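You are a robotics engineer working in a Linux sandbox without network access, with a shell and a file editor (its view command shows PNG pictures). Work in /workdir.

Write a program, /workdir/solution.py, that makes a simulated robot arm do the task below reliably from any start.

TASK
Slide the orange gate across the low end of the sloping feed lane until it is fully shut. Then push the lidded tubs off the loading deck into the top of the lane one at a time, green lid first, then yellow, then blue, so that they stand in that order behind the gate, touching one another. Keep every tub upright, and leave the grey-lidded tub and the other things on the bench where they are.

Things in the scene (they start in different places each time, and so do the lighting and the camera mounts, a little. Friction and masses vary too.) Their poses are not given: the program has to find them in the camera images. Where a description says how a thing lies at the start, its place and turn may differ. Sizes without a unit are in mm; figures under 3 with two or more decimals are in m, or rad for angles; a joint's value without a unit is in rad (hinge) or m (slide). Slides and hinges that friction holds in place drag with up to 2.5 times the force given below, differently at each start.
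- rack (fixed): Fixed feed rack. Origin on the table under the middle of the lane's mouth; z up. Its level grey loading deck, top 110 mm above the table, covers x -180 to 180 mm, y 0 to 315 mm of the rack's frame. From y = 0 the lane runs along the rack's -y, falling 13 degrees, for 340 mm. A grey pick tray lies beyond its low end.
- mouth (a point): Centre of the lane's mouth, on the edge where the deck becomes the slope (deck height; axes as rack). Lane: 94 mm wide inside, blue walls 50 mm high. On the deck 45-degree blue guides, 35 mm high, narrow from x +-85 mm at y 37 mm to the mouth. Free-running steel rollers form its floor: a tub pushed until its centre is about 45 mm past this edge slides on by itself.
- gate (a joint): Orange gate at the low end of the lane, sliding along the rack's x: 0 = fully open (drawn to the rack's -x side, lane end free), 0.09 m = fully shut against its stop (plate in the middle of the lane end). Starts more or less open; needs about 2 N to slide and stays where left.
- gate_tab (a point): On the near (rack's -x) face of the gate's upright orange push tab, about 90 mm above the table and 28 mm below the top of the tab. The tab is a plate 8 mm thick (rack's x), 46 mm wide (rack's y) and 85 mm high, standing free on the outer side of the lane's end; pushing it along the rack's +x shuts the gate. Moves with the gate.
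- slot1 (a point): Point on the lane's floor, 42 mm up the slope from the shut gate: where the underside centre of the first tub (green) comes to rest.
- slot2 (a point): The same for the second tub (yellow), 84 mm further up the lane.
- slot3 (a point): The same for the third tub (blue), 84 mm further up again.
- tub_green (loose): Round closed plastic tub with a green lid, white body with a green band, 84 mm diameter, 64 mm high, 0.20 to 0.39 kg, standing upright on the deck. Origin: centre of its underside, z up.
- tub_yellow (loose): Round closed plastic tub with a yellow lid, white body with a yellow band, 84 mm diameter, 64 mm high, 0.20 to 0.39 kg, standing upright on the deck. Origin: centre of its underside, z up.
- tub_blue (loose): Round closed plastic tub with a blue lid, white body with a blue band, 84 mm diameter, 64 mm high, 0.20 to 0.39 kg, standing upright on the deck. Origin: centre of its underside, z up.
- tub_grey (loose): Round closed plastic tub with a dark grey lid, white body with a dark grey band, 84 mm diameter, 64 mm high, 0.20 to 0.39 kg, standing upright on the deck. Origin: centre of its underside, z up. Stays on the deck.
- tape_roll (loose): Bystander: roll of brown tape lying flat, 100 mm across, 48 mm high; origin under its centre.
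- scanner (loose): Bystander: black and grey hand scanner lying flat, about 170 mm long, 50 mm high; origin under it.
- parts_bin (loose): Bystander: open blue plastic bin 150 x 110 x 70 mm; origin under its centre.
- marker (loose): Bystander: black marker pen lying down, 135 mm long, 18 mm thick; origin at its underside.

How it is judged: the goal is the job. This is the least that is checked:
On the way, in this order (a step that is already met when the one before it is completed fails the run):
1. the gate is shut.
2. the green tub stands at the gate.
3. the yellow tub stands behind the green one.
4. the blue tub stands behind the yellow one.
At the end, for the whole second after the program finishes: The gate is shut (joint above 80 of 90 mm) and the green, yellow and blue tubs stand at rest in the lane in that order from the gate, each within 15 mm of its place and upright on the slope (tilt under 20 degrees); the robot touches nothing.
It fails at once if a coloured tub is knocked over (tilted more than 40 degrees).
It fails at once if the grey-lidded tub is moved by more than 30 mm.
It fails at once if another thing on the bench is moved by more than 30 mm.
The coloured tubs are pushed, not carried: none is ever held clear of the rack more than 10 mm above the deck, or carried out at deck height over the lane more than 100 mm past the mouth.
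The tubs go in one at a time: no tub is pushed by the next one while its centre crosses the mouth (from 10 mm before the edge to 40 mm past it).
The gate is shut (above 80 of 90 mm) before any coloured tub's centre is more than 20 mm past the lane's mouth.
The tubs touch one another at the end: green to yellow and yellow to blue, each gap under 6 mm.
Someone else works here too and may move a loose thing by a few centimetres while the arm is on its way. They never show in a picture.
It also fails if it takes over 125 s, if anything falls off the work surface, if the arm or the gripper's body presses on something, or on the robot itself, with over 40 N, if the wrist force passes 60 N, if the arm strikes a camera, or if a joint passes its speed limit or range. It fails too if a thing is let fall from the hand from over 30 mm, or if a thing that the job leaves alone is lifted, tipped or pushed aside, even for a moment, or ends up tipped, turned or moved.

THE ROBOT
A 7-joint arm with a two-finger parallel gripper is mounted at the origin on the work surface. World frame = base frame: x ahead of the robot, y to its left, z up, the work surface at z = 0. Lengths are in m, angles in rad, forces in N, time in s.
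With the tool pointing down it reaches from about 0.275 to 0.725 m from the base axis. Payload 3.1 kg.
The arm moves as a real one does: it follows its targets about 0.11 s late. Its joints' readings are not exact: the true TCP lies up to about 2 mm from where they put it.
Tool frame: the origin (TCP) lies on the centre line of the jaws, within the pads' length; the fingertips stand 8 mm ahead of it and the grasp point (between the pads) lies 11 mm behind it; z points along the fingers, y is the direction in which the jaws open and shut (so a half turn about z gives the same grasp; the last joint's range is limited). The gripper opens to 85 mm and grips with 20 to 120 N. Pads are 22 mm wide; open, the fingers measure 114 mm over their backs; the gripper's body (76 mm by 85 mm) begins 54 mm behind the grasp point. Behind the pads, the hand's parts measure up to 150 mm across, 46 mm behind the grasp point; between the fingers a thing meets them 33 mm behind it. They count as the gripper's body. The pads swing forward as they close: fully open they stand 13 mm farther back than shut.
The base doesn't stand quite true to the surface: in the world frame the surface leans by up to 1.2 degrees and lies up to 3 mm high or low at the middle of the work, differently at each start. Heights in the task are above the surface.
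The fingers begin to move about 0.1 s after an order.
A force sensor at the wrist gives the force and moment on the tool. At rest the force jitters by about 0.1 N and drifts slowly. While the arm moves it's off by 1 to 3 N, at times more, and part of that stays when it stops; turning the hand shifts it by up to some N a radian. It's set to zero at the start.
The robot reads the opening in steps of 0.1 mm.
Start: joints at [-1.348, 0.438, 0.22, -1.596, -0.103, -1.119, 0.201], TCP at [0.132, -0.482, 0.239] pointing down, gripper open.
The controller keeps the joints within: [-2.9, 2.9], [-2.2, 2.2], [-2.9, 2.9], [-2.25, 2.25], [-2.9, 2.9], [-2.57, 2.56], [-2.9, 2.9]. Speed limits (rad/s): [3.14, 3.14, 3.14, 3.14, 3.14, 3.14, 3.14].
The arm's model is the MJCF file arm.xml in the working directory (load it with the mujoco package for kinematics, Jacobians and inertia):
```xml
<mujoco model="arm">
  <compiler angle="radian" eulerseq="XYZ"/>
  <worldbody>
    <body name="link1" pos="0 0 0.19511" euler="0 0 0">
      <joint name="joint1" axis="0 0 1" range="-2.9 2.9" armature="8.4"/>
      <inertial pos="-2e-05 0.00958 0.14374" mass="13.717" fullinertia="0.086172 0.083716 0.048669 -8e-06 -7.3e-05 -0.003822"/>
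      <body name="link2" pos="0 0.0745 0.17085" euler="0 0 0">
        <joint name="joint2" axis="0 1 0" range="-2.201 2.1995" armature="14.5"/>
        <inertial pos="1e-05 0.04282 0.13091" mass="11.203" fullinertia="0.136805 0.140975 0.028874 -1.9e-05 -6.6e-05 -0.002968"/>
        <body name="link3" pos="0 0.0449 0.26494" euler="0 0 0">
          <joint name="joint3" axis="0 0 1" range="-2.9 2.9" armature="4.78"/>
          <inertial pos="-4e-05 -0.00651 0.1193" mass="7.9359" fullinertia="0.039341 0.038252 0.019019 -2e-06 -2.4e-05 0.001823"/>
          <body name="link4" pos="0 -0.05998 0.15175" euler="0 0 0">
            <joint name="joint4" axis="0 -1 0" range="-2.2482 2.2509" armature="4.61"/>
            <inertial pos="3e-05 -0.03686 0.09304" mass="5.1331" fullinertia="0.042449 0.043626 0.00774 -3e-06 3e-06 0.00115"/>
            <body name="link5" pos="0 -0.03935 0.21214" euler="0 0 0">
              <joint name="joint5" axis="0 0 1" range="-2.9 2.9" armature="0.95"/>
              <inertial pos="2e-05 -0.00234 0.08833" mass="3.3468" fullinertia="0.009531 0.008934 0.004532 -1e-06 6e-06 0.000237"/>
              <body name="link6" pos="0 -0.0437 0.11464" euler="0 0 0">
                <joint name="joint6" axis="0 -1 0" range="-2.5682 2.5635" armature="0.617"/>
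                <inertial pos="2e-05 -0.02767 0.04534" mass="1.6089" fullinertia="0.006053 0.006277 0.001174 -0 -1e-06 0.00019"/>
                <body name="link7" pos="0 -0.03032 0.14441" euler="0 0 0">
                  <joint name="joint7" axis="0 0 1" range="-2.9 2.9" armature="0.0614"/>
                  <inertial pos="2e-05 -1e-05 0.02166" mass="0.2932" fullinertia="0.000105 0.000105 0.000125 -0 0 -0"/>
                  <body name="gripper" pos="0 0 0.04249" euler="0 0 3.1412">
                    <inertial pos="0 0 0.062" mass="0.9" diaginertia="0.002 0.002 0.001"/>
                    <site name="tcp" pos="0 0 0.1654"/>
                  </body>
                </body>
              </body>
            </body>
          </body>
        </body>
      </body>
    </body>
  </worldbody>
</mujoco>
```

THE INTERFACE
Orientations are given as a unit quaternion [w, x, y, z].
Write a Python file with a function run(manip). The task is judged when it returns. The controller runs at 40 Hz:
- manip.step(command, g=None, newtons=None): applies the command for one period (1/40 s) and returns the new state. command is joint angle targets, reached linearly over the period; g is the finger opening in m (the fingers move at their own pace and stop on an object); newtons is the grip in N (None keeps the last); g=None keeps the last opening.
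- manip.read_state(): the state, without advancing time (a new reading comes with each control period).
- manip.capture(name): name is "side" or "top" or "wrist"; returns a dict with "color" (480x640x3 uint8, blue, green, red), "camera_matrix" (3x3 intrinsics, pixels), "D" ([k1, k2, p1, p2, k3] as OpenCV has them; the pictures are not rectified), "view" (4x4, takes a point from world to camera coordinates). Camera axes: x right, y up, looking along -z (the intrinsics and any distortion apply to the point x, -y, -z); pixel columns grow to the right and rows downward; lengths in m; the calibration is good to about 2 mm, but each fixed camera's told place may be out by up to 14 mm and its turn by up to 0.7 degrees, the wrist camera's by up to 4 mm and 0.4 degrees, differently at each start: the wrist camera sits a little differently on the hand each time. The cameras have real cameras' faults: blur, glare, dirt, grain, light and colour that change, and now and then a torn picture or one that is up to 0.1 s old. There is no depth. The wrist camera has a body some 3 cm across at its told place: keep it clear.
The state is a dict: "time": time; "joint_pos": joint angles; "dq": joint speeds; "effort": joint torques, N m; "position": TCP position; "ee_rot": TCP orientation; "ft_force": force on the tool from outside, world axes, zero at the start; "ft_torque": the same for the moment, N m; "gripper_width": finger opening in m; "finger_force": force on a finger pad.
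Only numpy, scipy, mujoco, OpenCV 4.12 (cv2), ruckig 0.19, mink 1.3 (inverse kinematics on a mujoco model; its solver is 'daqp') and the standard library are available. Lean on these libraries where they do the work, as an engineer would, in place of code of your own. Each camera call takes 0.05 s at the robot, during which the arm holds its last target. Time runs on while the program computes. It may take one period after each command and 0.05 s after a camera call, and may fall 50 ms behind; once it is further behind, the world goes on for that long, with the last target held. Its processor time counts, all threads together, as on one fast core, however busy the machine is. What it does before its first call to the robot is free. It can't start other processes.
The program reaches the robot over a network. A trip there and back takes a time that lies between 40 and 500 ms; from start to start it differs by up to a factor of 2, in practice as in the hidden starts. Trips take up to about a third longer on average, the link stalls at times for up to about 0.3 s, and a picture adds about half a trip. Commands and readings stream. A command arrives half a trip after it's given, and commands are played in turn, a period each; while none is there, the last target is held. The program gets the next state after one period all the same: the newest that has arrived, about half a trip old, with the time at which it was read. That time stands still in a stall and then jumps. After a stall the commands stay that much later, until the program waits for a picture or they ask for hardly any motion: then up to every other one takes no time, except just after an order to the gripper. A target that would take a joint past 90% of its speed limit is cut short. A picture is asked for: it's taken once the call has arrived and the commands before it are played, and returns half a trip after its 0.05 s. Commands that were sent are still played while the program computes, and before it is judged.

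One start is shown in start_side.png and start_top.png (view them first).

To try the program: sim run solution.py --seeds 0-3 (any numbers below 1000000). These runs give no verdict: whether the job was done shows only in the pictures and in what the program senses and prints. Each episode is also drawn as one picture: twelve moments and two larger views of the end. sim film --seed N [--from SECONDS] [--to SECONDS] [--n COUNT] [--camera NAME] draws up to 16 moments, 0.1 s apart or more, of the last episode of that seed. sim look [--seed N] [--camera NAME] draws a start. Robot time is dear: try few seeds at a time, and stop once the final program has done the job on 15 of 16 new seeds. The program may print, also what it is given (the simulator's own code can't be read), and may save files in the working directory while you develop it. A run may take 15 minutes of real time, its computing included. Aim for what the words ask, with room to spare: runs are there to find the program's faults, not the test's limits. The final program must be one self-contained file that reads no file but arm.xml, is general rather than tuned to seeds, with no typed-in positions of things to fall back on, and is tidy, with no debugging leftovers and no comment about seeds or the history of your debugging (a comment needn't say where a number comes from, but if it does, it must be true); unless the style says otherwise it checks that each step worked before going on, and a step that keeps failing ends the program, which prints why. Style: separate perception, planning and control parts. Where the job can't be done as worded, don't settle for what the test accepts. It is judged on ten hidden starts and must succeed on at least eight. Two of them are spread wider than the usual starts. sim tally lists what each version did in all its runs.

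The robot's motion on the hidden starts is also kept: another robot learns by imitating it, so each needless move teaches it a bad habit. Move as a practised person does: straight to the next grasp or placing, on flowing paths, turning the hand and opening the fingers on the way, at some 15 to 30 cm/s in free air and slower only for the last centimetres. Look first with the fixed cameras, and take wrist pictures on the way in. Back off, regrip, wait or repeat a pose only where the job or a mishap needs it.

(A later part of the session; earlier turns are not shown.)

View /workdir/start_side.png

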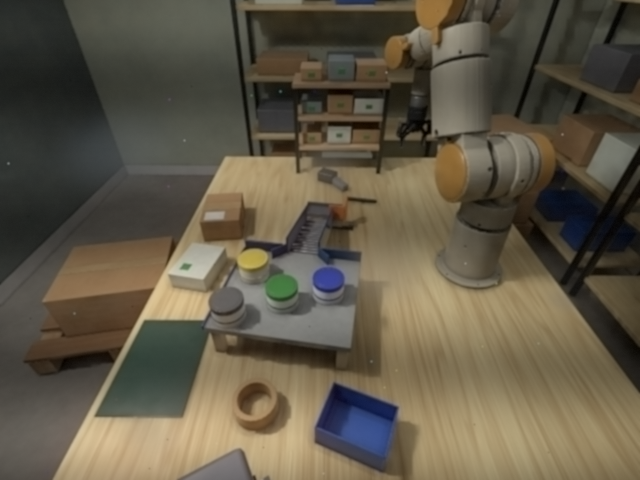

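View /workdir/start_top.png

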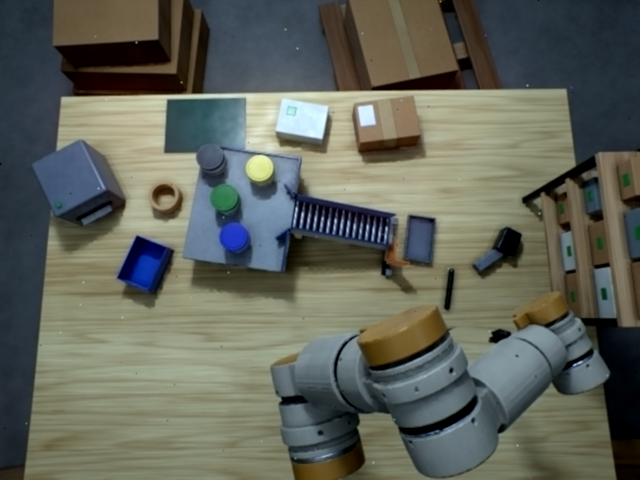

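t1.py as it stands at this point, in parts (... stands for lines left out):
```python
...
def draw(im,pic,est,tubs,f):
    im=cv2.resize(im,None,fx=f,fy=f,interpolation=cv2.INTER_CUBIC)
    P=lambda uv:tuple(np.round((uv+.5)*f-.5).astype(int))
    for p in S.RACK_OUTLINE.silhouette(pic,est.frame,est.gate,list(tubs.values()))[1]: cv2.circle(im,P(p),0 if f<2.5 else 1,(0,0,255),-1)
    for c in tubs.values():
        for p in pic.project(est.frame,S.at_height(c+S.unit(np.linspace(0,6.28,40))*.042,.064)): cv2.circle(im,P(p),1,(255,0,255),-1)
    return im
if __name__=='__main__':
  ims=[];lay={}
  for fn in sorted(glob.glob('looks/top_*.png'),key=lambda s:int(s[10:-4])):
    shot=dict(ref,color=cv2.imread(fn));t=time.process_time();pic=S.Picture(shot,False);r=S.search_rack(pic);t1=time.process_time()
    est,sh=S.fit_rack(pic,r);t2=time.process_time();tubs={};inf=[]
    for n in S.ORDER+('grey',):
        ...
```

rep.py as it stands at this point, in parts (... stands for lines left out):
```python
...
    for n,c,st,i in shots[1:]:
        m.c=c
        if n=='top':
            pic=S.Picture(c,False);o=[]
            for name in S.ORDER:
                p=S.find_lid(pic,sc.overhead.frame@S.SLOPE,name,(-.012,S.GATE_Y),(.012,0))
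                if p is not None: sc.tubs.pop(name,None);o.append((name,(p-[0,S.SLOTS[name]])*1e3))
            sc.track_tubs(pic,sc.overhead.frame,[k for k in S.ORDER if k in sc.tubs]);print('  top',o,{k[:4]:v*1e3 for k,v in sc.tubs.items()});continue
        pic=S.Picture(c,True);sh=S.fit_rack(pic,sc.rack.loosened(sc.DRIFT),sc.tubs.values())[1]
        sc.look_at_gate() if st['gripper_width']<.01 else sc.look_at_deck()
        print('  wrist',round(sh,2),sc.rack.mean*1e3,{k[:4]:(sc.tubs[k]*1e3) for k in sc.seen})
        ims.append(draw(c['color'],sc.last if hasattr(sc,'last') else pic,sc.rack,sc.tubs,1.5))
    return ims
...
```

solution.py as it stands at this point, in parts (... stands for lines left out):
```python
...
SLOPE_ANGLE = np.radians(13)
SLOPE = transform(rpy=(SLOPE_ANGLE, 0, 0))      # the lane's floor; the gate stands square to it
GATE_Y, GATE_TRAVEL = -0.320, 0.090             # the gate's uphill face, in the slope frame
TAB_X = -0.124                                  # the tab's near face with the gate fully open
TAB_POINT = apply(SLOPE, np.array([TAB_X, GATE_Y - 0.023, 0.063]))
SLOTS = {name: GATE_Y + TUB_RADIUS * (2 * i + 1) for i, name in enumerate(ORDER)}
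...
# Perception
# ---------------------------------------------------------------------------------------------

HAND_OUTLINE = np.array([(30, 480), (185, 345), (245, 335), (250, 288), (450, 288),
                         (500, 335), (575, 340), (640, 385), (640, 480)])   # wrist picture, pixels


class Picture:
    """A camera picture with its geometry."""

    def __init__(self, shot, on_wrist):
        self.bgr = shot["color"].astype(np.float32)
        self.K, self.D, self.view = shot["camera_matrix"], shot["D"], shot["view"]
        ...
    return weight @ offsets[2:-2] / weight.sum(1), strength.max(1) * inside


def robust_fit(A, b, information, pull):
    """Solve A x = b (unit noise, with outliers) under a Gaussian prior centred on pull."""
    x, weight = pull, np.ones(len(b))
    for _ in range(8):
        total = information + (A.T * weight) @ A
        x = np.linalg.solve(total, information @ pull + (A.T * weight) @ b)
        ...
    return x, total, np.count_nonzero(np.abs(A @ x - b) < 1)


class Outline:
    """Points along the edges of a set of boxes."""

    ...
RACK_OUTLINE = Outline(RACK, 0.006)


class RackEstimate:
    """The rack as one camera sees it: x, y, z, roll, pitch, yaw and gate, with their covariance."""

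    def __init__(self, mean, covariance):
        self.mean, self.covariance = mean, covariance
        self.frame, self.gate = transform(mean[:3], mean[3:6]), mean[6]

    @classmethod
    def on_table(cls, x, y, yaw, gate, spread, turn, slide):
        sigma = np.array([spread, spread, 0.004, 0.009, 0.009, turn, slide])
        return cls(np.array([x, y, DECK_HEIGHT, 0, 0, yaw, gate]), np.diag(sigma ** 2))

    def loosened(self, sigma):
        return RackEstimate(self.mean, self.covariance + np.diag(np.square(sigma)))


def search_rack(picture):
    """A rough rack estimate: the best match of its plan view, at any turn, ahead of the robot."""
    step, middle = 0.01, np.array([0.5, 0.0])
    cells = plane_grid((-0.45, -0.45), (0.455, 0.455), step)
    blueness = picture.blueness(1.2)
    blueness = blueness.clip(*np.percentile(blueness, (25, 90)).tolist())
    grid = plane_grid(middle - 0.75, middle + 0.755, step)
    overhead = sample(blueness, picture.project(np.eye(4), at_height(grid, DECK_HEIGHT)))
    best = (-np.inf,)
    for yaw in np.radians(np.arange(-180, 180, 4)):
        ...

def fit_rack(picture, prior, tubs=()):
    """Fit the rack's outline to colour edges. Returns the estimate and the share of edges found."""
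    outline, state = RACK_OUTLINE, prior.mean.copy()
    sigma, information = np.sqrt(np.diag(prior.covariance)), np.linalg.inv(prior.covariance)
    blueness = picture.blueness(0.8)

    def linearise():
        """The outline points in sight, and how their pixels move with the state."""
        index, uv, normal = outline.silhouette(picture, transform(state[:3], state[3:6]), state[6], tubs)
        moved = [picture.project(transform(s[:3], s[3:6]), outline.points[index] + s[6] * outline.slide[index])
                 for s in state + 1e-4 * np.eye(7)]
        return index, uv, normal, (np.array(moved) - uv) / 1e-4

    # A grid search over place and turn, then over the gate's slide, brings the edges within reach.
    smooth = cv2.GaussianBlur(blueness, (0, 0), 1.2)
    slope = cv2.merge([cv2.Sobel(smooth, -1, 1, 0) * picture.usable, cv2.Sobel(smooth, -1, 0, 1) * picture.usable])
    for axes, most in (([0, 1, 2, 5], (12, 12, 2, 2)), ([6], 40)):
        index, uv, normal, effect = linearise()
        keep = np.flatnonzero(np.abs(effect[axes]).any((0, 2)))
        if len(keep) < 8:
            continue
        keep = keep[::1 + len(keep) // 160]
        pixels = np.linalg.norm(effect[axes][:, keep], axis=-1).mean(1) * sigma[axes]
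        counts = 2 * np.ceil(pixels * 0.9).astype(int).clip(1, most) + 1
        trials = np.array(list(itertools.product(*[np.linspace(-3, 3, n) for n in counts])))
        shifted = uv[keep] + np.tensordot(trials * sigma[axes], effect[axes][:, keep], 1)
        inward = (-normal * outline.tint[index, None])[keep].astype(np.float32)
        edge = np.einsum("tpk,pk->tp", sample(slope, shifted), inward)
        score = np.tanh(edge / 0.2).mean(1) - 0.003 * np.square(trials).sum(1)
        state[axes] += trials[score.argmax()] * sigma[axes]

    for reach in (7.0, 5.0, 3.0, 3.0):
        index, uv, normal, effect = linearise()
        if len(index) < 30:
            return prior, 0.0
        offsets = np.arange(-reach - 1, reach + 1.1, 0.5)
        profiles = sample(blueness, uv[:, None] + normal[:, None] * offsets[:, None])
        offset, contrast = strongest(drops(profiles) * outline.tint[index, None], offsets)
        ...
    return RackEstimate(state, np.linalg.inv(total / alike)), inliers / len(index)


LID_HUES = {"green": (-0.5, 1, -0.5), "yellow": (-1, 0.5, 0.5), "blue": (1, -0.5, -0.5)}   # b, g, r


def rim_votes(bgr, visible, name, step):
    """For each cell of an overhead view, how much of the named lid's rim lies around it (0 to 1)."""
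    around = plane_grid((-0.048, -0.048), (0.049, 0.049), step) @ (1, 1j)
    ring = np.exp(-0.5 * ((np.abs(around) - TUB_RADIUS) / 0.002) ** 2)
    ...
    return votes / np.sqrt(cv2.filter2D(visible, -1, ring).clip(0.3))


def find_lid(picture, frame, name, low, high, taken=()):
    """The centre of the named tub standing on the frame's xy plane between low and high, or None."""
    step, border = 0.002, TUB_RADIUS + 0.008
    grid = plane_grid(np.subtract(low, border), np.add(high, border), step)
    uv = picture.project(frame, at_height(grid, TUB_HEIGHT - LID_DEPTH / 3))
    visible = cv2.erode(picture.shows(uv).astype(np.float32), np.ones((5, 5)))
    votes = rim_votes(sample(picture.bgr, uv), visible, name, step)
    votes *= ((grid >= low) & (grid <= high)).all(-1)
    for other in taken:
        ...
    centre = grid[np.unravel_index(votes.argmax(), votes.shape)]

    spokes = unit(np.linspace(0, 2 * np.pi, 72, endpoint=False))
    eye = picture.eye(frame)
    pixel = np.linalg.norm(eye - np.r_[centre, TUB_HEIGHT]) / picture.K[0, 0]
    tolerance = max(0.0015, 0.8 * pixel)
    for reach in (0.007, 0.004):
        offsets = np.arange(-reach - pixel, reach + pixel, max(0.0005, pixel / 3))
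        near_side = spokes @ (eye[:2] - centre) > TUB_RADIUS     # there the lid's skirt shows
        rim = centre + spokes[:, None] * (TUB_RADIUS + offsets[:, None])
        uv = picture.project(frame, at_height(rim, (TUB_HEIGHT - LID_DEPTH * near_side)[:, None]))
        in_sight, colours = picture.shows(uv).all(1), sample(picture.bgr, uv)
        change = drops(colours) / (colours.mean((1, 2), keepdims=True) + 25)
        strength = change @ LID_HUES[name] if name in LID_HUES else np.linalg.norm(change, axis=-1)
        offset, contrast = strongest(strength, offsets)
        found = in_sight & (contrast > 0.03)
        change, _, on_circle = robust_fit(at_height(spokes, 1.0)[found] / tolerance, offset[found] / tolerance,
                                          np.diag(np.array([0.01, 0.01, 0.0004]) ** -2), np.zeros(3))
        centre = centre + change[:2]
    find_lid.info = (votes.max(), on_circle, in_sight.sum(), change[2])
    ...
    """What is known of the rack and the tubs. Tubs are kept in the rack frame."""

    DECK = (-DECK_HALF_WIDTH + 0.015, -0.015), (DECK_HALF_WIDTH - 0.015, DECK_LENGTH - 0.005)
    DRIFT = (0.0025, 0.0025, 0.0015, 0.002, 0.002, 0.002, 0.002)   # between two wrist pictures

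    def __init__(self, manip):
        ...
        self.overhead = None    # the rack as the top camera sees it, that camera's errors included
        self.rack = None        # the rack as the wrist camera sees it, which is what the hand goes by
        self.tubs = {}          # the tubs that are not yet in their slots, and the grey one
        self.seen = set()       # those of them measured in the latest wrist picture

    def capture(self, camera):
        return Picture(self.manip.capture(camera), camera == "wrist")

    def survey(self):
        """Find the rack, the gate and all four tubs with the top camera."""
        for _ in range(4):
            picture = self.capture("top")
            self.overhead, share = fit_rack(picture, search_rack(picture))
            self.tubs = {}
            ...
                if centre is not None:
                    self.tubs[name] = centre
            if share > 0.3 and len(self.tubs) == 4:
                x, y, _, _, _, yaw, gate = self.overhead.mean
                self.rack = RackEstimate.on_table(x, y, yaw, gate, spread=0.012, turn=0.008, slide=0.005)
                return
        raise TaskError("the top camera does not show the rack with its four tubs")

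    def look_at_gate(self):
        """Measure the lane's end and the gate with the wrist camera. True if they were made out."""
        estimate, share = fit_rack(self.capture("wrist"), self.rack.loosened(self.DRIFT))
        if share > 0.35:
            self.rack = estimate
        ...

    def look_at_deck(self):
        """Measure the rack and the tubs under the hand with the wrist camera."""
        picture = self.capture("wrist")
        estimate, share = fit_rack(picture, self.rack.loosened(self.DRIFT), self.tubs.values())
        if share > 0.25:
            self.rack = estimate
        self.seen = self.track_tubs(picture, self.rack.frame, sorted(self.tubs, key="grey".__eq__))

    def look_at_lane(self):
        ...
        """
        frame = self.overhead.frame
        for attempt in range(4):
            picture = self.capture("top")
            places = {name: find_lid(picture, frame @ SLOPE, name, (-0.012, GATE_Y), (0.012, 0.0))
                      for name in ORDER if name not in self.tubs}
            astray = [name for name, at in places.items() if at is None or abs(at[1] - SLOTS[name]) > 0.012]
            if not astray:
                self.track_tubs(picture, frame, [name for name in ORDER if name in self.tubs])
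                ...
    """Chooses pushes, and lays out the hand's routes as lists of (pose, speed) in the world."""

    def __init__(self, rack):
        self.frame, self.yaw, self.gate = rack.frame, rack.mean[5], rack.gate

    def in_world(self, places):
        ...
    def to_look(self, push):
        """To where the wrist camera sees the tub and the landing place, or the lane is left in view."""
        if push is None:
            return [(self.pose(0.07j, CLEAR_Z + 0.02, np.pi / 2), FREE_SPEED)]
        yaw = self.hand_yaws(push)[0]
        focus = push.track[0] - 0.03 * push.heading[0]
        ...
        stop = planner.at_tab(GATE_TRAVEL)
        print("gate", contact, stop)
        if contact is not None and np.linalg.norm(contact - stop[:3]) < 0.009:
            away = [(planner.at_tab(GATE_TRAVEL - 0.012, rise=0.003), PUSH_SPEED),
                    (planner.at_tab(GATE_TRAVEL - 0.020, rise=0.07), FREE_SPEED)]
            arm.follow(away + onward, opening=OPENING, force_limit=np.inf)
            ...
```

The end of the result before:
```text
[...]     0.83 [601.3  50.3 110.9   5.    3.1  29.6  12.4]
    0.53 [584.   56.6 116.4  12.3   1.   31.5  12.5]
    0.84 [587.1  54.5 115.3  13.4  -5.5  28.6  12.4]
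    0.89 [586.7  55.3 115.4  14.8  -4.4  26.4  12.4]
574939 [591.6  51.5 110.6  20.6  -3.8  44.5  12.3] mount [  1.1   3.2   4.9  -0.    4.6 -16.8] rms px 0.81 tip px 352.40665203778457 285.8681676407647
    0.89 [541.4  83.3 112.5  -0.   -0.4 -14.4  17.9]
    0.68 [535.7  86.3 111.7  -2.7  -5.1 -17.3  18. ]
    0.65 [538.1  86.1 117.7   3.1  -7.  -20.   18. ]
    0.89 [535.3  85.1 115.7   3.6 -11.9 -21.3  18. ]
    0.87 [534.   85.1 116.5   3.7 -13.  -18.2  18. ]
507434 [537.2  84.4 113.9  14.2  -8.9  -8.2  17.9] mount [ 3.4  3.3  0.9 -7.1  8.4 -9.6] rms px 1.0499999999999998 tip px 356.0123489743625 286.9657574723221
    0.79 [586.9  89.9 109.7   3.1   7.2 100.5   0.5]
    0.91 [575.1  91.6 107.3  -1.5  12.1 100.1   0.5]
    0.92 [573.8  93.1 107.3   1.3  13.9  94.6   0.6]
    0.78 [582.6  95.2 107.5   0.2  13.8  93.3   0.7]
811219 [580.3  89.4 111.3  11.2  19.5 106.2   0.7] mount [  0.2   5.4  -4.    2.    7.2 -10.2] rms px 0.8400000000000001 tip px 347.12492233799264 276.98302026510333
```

```bash
cd /workdir; python - <<'E'
s=open('solution.py').read()
def rep(a,b):
    global s
    assert s.count(a)==1,(a,s.count(a)); s=s.replace(a,b)
def between(a,b,new):
    global s
    i=s.index(a);j=s.index(b,i);s=s[:i]+new+s[j:]
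rep("TAB_X = -0.124 ","TAB_X = -0.128 ")
between("HAND_OUTLINE =","class Picture",'''# The hand in a wrist picture, in pixels: the shut fingertips' outline with the camera exactly at
# its told place, and a region that covers the hand whether shut or half open.
TIPS_OUTLINE = np.array([(317, 335), (317, 311), (322, 305), (334, 305), (334, 292), (369, 292),
                         (373, 305), (383, 305), (390, 311), (400, 333)], float)
HAND_REGION = np.array([(20, 480), (180, 342), (243, 330), (248, 286), (445, 286),
                        (490, 328), (575, 338), (640, 380), (640, 480)])
TIPS = np.array([0.0154, -0.0198, -0.1554])     # the fingertips in the wrist camera's frame


''')
between("    def __init__(self, shot, on_wrist):","    def eye(",'''    def __init__(self, shot, tips_shift=None):
        """tips_shift, for the wrist camera, is how far the fingertips appear from their told place."""
        self.bgr = shot["color"].astype(np.float32)
        self.K, self.D, self.view = shot["camera_matrix"], shot["D"], shot["view"]
        self.usable = np.zeros(self.bgr.shape[:2], np.uint8)
        self.usable[3:-3, 3:-3] = 1
        self.pivot = apply(np.linalg.inv(self.view), TIPS)
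        if tips_shift is not None:
            cv2.fillPoly(self.usable, [HAND_REGION + np.round(tips_shift).astype(int)], 0)
            self.view = transform((*(tips_shift * (-1, 1) * TIPS[2] / self.K[0, 0]), 0)) @ self.view

''')
rep("class Outline:",'''def find_tips(shot):
    """How far, in pixels, the shut fingertips appear from where the told camera place puts them."""
    brightness = cv2.log(cv2.GaussianBlur(shot["color"].astype(np.float32).mean(-1), (0, 0), 0.7) + 10)
    sides = np.diff(TIPS_OUTLINE, axis=0)
    side = np.repeat(np.arange(len(sides)), np.round(np.linalg.norm(sides, axis=1) / 2).astype(int))
    along = np.concatenate([(np.arange(n) + 0.5) / n for n in np.bincount(side)])
    points = TIPS_OUTLINE[side] + along[:, None] * sides[side]
    outward = (sides[:, ::-1] * (1, -1) / np.linalg.norm(sides, axis=1, keepdims=True))[side]
    shifts = plane_grid((-16, -16), (16.5, 16.5), 0.5).reshape(-1, 1, 2)
    contrast = sample(brightness, points + shifts + outward) - sample(brightness, points + shifts - outward)
    score = np.tanh(contrast / 0.5).mean(1)
    find_tips.info = score.max()
    return shifts[score.argmax(), 0] if score.max() > 0.3 else np.zeros(2)


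class Outline:''')
between("class RackEstimate:","def search_rack",'''class RackEstimate:
    """The rack as one camera sees it, with a covariance.

    The state is x, y, z, roll, pitch, yaw, the gate's slide, and the error in the hand's told turn.
    """

    def __init__(self, mean, covariance):
        self.mean, self.covariance = mean, covariance
        self.frame, self.yaw, self.gate = transform(mean[:3], mean[3:6]), mean[5], mean[6]

    @classmethod
    def on_table(cls, x, y, yaw, gate, spread, turn, slide, twist=1e-4):
        sigma = np.array([spread, spread, 0.004, 0.009, 0.009, turn, slide, twist])
        return cls(np.array([x, y, DECK_HEIGHT, 0, 0, yaw, gate, 0]), np.diag(sigma ** 2))

    def loosened(self, sigma):
        return RackEstimate(self.mean, self.covariance + np.diag(np.square(sigma)))

    def seen_in(self, picture):
        """The rack's frame as it appears in the picture."""
        return transform(picture.pivot, (0, 0, self.mean[7])) @ transform(-picture.pivot) @ self.frame


''')
between("    outline, state = RACK_OUTLINE","    for reach in (7.0",'''    outline, state = RACK_OUTLINE, prior.mean.copy()
    information = np.linalg.inv(prior.covariance)
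    blueness = picture.blueness(0.8)

    def linearise():
        """The outline points in sight, and how their pixels move with the state."""
        now, *nudged = (RackEstimate(s, None) for s in state + 1e-4 * np.eye(9, 8, -1))
        index, uv, normal = outline.silhouette(picture, now.seen_in(picture), now.gate, tubs)
        moved = [picture.project(rack.seen_in(picture), outline.points[index] + rack.gate * outline.slide[index])
                 for rack in nudged]
        return index, uv, normal, (np.array(moved) - uv) / 1e-4

    # Grid searches along the least certain directions, first for the whole rack and then for the
    # gate alone, bring the edges within reach.
    smooth = cv2.GaussianBlur(blueness, (0, 0), 1.2)
    slope = cv2.merge([cv2.Sobel(smooth, -1, *order) * picture.usable for order in ((1, 0), (0, 1))])
    whole = np.linalg.cholesky(prior.covariance).T
    for moves, most in ((whole, (12, 12, 2, 2)), (np.eye(8)[6:7] * np.sqrt(prior.covariance[6, 6]), (30,))):
        index, uv, normal, effect = linearise()
        effect = np.tensordot(moves, effect, 1)
        keep = np.flatnonzero(np.abs(effect).any((0, 2)))
        if len(keep) < 8:
            continue
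        keep = keep[::1 + len(keep) // 160]
        mix, size, _ = np.linalg.svd(effect[:, keep].reshape(len(moves), -1), full_matrices=False)
        halves = np.ceil(size[:len(most)] / np.sqrt(len(keep))).astype(int).clip(1, most)
        grid = np.meshgrid(*[np.linspace(-1, 1, 2 * half + 1) * min(3.5, 1.5 * half) for half in halves])
        trials = np.stack(grid, -1).reshape(-1, len(most)) @ mix.T[:len(most)]
        inward = (-normal * outline.tint[index, None])[keep].astype(np.float32)
        edge = np.einsum("tpk,pk->tp", sample(slope, uv[keep] + np.tensordot(trials, effect[:, keep], 1)), inward)
        score = np.tanh(edge / 0.2).mean(1) - 0.003 * np.square(trials).sum(1)
        state += trials[score.argmax()] @ moves

''')
between("LID_HUES =","def find_lid",'''def lid_colour(bgr, name):
    """By how much the named lid's colour stands out in each pixel."""
    b, g, r = np.moveaxis(bgr, -1, 0)
    if name == "yellow":
        return np.minimum(r, g) - b
    return g - np.maximum(r, b) if name == "green" else b - np.maximum(r, g)


def rim_votes(bgr, visible, name, step, width):
    """For each cell of an overhead view, how much of the named lid's rim lies around it (0 to 1)."""
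    around = plane_grid((-0.048, -0.048), (0.049, 0.049), step) @ (1, 1j)
    ring = np.exp(-0.5 * ((np.abs(around) - TUB_RADIUS) / width) ** 2)
    ring /= ring.sum()
    inward = -np.exp(1j * np.angle(around))
    smooth = cv2.log(cv2.GaussianBlur(bgr, (0, 0), 1.0) + 25)
    if name != "grey":
        smooth = lid_colour(smooth, name).clip(0)
    slope = cv2.Sobel(smooth, -1, 1, 0) + 1j * cv2.Sobel(smooth, -1, 0, 1)
    if name != "grey":
        edge, kernel = slope / np.hypot(np.abs(slope), 0.3), ring * inward
    else:   # grey may be lighter or darker than what is behind it: squaring drops an edge's sign
        edge, kernel = (slope * slope).sum(-1), ring * inward ** 2
        edge /= np.abs(edge) + 0.1
    votes = sum(cv2.filter2D(part(edge) * visible, -1, part(kernel)) for part in (np.real, np.imag))
    return votes / np.sqrt(cv2.filter2D(visible, -1, ring).clip(0.3))


''')
rep("""    eye = picture.eye(frame)
    pixel = np.linalg.norm(eye - np.r_[centre, TUB_HEIGHT]) / picture.K[0, 0]
    tolerance = max(0.0015, 0.8 * pixel)
""","""    tolerance = max(0.0015, 0.8 * pixel)
    information = np.diag(np.array([0.01, 0.01, tolerance / 3]) ** -2)      # x, y and radius
""")
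rep("""    grid = plane_grid(np.subtract(low, border)""","""    eye = picture.eye(frame)
    pixel = np.linalg.norm(eye - np.r_[np.add(low, high) / 2, TUB_HEIGHT]) / picture.K[0, 0]
    grid = plane_grid(np.subtract(low, border)""")
rep("visible, name, step)\n    votes *=","visible, name, step, max(step, 0.8 * pixel))\n    votes *=")
rep("np.diag(np.array([0.01, 0.01, 0.0004]) ** -2)","information")
between("        change = drops(colours) /","        offset, contrast = strongest(strength, offsets)\n        found = in_sight",'''        colours = colours / (colours.mean((1, 2), keepdims=True) + 25)
        strength = np.linalg.norm(drops(colours), axis=-1) if name == "grey" else drops(lid_colour(colours, name))
''')
rep("DRIFT = (0.0025, 0.0025, 0.0015, 0.002, 0.002, 0.002, 0.002) ","DRIFT = (0.0025, 0.0025, 0.002, 0.002, 0.002, 0.001, 0.002, 0.002) ")
rep("""        self.seen = set()       # those of them measured in the latest wrist picture
""","""        self.seen = set()       # those of them measured in the latest wrist picture
        self.tips_shift = None  # the wrist camera's mounting error, measured on the shut fingertips
""")
between("    def capture(self","    def survey","")
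s=s.replace('self.capture("top")','Picture(self.manip.capture("top"))')
rep("turn=0.008, slide=0.005)","turn=0.008,\n                                                  slide=0.005, twist=0.012)")
rep("""        estimate, share = fit_rack(self.capture("wrist"), self.rack""","""        shot = self.manip.capture("wrist")
        self.tips_shift = find_tips(shot)
        estimate, share = fit_rack(Picture(shot, self.tips_shift), self.rack""")
rep('self.capture("wrist")','Picture(self.manip.capture("wrist"), self.tips_shift)')
rep("self.track_tubs(picture, self.rack.frame,","self.track_tubs(picture, self.rack.seen_in(picture),")
rep("rack.frame, rack.mean[5], rack.gate","rack.frame, rack.yaw, rack.gate")
rep("x, y, _, _, _, yaw, gate = self.overhead.mean","x, y, yaw, gate = self.overhead.mean[[0, 1, 5, 6]]")
rep("abs(at[1] - SLOTS[name]) > 0.012","abs(at[1] - SLOTS[name]) > 0.018")
rep("(planner.at_tab(GATE_TRAVEL - 0.012, rise=0.003), PUSH_SPEED)","(planner.at_tab(GATE_TRAVEL - 0.014), TOUCH_SPEED)")
rep("self.pose(0.07j,","self.pose(0.09j,")
open('solution.py','w').write(s)
s=open('t1.py').read().replace("S.Picture(shot,False)","S.Picture(shot)").replace("est.frame,est.gate","est.seen_in(pic),est.gate").replace("pic.project(est.frame","pic.project(est.seen_in(pic)").replace("0 if f<2.5 else 1","1");open('t1.py','w').write(s)
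s=open('t2.py').read().replace("np.eye(7)","None");open('t2.py','w').write(s)
s=open('rep.py').read().replace("S.Picture(c,False)","S.Picture(c)").replace("pic=S.Picture(c,True);","gate=st['gripper_width']<.01;pic=S.Picture(c,S.find_tips(c) if gate else sc.tips_shift);").replace("print('  wrist',","print('  wrist',*((sc.tips_shift,round(S.find_tips.info,2)) if gate else ()),").replace("o.append((name,(p-[0,S.SLOTS[name]])*1e3))","o.append((name[0],(p-[0,S.SLOTS[name]])*1e3,'%.2f/%d'%S.find_lid.info[:2]))")
open('rep.py','w').write(s)
E
export OMP_NUM_THREADS=1; python rep.py  574939 779216 173840 507434 811219 | sed 's/array//g'; python t1.py > t1.out; grep -c XXX t1.out; grep -o '[0-9.]*/[0-9]*/' t1.out | awk -F/ '{k=NR%4; if(!(k in a)||$1<a[k])a[k]=$1; if(!(k in b)||$2<b[k])b[k]=$2} END{for(k in a)print k,a[k],b[k]}'
```

View /workdir/pics/a.png

```text
574939 [576.3  60.2 112.3   4.9  -1.4  42.7  17.3   0. ] {'gree': ([ 90.8, 157.1]), 'yell': ([-63.5, 130.7]), 'blue': ([ -4.9, 254.9]), 'grey': ([124.9, 264.7])}
  wrist [ 1.  -0.5] 0.88 0.81 [597.1  52.2 110.4   3.3   1.   39.8  16.9 -14.6] {}
  top [] {'gree': ([ 90.6, 157. ]), 'yell': ([-64., 130.]), 'blue': ([ -4.9, 254.9]), 'grey': ([124.9, 264.7])}
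  wrist 0.6 [589.4  54.4 115.4  11.6  -6.1  50.6  17.6 -30.9] {'grey': ([124.2, 262.4]), 'gree': ([ 90.3, 154.2])}
  top [('g', ([2.8, 6.3]), '0.89/38')] {'yell': ([-61. , 129.6]), 'blue': ([ -4.9, 254.9]), 'grey': ([124.2, 262.4])}
  wrist 0.85 [589.9  54.9 115.   13.9  -6.7  51.3  17.2 -28.8] {'yell': ([-62.7, 129.8]), 'blue': ([ -4.4, 252.9])}
  top [('g', ([0.7, 6.9]), '0.89/46'), ('y', ([0.3, 3.2]), '0.82/58')] {'blue': ([ -4.8, 255.4]), 'grey': ([124.2, 262.4])}
  wrist 0.89 [592.3  55.3 115.3  15.1  -8.2  51.2  17.  -26.2] {'grey': ([124.5, 264.4]), 'blue': ([ -4.3, 252.6])}
  top [('g', ([4.5, 4.9]), '0.86/36'), ('y', ([0.2, 3.6]), '0.76/62'), ('b', ([3.8, 3.1]), '0.87/71')] {'grey': ([124.5, 264.4])}
779216 [ 566.1  104.6  112.7    0.1    0.6 -189.4    9.4    0. ] {'gree': ([-34.3, 247.8]), 'yell': ([-116.9,  134.7]), 'blue': ([ 92. , 115.6]), 'grey': ([126.2, 264.1])}
  wrist [5.5 9. ] 0.83 0.76 [ 561.1  105.8  110.3   -0.2    3.6 -192.8    7.4   -6.1] {}
  top [] {'gree': ([-33.8, 246. ]), 'yell': ([-116.5,  134.4]), 'blue': ([ 91.1, 114.9]), 'grey': ([126.2, 264.1])}
  wrist 0.87 [ 553.6  106.2  114.2    8.2    6.3 -180.5    7.4  -17.8] {'yell': ([-114.4,  136. ]), 'grey': ([124. , 266.5]), 'gree': ([-34.5, 246.6])}
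  top [('g', ([-4.4, -0.4]), '0.84/59')] {'yell': ([-116.1,  135.3]), 'blue': ([ 92.3, 115.3]), 'grey': ([124. , 266.5])}
  wrist 0.77 [ 552.3  105.5  114.     7.3    6.5 -180.5    7.5  -17.8] {'yell': ([-115.9,  135. ])}
  top [('g', ([-5.4,  0.6]), '0.84/57'), ('y', ([-2.4, -2. ]), '0.80/61')] {'blue': ([ 91.2, 116. ]), 'grey': ([124. , 266.5])}
  wrist 0.37 [ 558.7  105.9  115.2    8.5    3.6 -179.5    7.4  -20.2] {'blue': ([ 88.9, 117. ])}
  top [('g', ([-4.8,  0.6]), '0.82/54'), ('y', ([-2.1, -1.5]), '0.78/63'), ('b', ([ 2. , -3.1]), '0.78/61')] {'grey': ([124. , 266.5])}
173840 [587.9 -23.9 110.1   6.9   2.   22.4  11.3   0. ] {'gree': ([ -7.9, 241.8]), 'yell': ([-59.1, 132.4]), 'blue': ([ 76.9, 132.8]), 'grey': ([121.8, 270.7])}
  wrist [ 4.5 -6. ] 0.93 0.91 [598.  -19.3 107.1   7.5   2.   21.7  11.6  -4.4] {}
  top [] {'gree': ([ -7.9, 241.8]), 'yell': ([-59.2, 131.6]), 'blue': ([ 76.9, 132.8]), 'grey': ([121.8, 270.7])}
  wrist 0.84 [591.2 -17.3 108.1  14.7   0.6  32.3  11.5 -15.3] {'yell': ([-59.3, 130.5]), 'blue': ([ 79.5, 130.2]), 'gree': ([ -6.8, 241.5])}
  top [] {'gree': ([ -9. , 242.6]), 'yell': ([-115.2,  120.2]), 'blue': ([ 75.7, 133.5]), 'grey': ([121.8, 270.7])}
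  wrist 0.82 [590.2 -16.1 108.7  15.4   0.7  33.   11.4 -15.5] {'grey': ([122.9, 269.9]), 'gree': ([ -7.4, 241.1])}
  top [('g', ([-3.7,  9.6]), '0.80/47')] {'yell': ([-115.3,  119.6]), 'blue': ([ 75.7, 133.5]), 'grey': ([122.9, 269.9])}
  wrist 0.91 [588.8 -17.3 107.4  20.8  -0.2  32.5  11.2 -17.1] {'yell': ([-114. ,  118.7])}
  top [('g', ([-3.4,  9.8]), '0.80/53'), ('y', ([-5.8,  5.5]), '0.84/67')] {'blue': ([ 75.7, 133.5]), 'grey': ([122.9, 269.9])}
  wrist 0.56 [593.8 -17.2 109.5  22.    0.3  32.6  11.2 -16.1] {'blue': ([ 75.5, 132.8])}
  top [('g', ([-2.7,  9.3]), '0.80/53'), ('y', ([-6.1,  5.1]), '0.83/68'), ('b', ([4.6, 4.5]), '0.87/61')] {'grey': ([122.9, 269.9])}
507434 [542.1  89.9 106.   -1.9  -1.1 -11.3  27.1  -0. ] {'gree': ([ 97.5, 127.7]), 'yell': ([-40.1, 114.9]), 'blue': ([  7.3, 225.7]), 'grey': ([122.6, 271.4])}
  wrist [ 4. 11.] 0.87 0.91 [544.7  85.2 111.6   0.4  -0.6 -12.   22.   -3.2] {}
  top [] {'gree': ([ 97.5, 127.7]), 'yell': ([-40.1, 114.9]), 'blue': ([  7.3, 225.7]), 'grey': ([122.6, 271.4])}
  wrist 0.71 [534.2  87.9 114.4   8.2 -13.9   1.1  22.4 -24.3] {'yell': ([-38.8, 114. ]), 'blue': ([ 10.5, 223.8]), 'gree': ([100.9, 125.1])}
  top [] {'gree': ([ 98.4, 128.2]), 'yell': ([-38.8, 114. ]), 'blue': ([ 10.5, 223.8]), 'grey': ([122.6, 271.4])}
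  wrist 0.64 [540.3  87.3 116.6   8.2 -13.   -0.4  22.5 -23.2] {'yell': ([-62.1, 129.6]), 'blue': ([ 10.3, 225.6]), 'gree': ([ 98.7, 128.4])}
  top [('g', ([0. , 6.4]), '0.82/48')] {'yell': ([-65.4, 126.6]), 'blue': ([ 10.3, 225.6]), 'grey': ([122.6, 271.4])}
  wrist 0.86 [534.4  88.6 114.1   7.5 -12.3  -0.7  22.5 -22.4] {'yell': ([-63.6, 127.3]), 'blue': ([ 10.7, 224.4])}
  top [('g', ([-0. ,  5.8]), '0.81/58'), ('y', ([0., 4.]), '0.65/57')] {'blue': ([  8.1, 230.6]), 'grey': ([122.6, 271.4])}
  top [('g', ([-0.2,  6. ]), '0.81/54'), ('y', ([-0.3,  3.9]), '0.65/69')] {'blue': ([  7.3, 227.1]), 'grey': ([122.6, 271.4])}
  top [('g', ([0.3, 6.2]), '0.81/57'), ('y', ([-0.2,  4.2]), '0.65/70')] {'blue': ([  7.5, 227. ]), 'grey': ([122.6, 271.4])}
  wrist 0.87 [536.4  89.  114.6   7.4 -13.7  -0.6  22.5 -19.8] {'grey': ([124.3, 269.8]), 'blue': ([ 11.1, 225.1])}
  top [('g', ([1.2, 5.4]), '0.81/49'), ('y', ([-0.3,  3.4]), '0.72/63'), ('b', ([-1.9,  2.5]), '0.83/60')] {'grey': ([124.3, 269.8])}
811219 [570.3  83.2 108.8  -2.   -5.6 113.    9.1  -0. ] {'gree': ([-76.5, 146. ]), 'yell': ([  3.8, 234.5]), 'blue': ([111.3, 148.6]), 'grey': ([128. , 259.6])}
  wrist [ 0.  -1.5] 0.87 0.85 [582.6  90.8 109.5   3.    5.6 108.3   5.1 -14.5] {}
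  top [] {'gree': ([-75.8, 144.5]), 'yell': ([  3.8, 234.5]), 'blue': ([111.4, 149.5]), 'grey': ([128. , 259.6])}
  wrist 0.91 [577.9  92.1 108.2   1.9   7.  116.1   4.9 -20.7] {'yell': ([  0.3, 239.8]), 'blue': ([104.7, 153.7]), 'gree': ([-80. , 152.7])}
  top [('g', ([ 2.4, -2.5]), '0.67/53')] {'yell': ([  3.7, 235.9]), 'blue': ([111. , 149.3]), 'grey': ([128. , 259.6])}
  wrist 0.93 [578.3  92.9 107.3   2.4   7.7 115.6   5.1 -22.1] {'yell': ([  1.7, 240.1]), 'grey': ([125.8, 265.5])}
  top [('g', ([ 1.2, -2.5]), '0.64/54'), ('y', ([ 2. , -3.3]), '0.58/51')] {'blue': ([111.9, 150. ]), 'grey': ([125.8, 265.5])}
  wrist 0.79 [585.7  92.9 107.4   1.4  11.4 116.6   5.2 -23.2] {'grey': ([122.5, 264. ]), 'blue': ([103.4, 153.7])}
  top [('g', ([ 2.3, -2.5]), '0.64/52'), ('y', ([ 2.5, -4.5]), '0.61/62'), ('b', ([ 9.6, -5. ]), '0.70/47')] {'grey': ([122.5, 264. ])}
0
0 0.47 38
1 0.53 44
2 0.67 42
3 0.68 57
```

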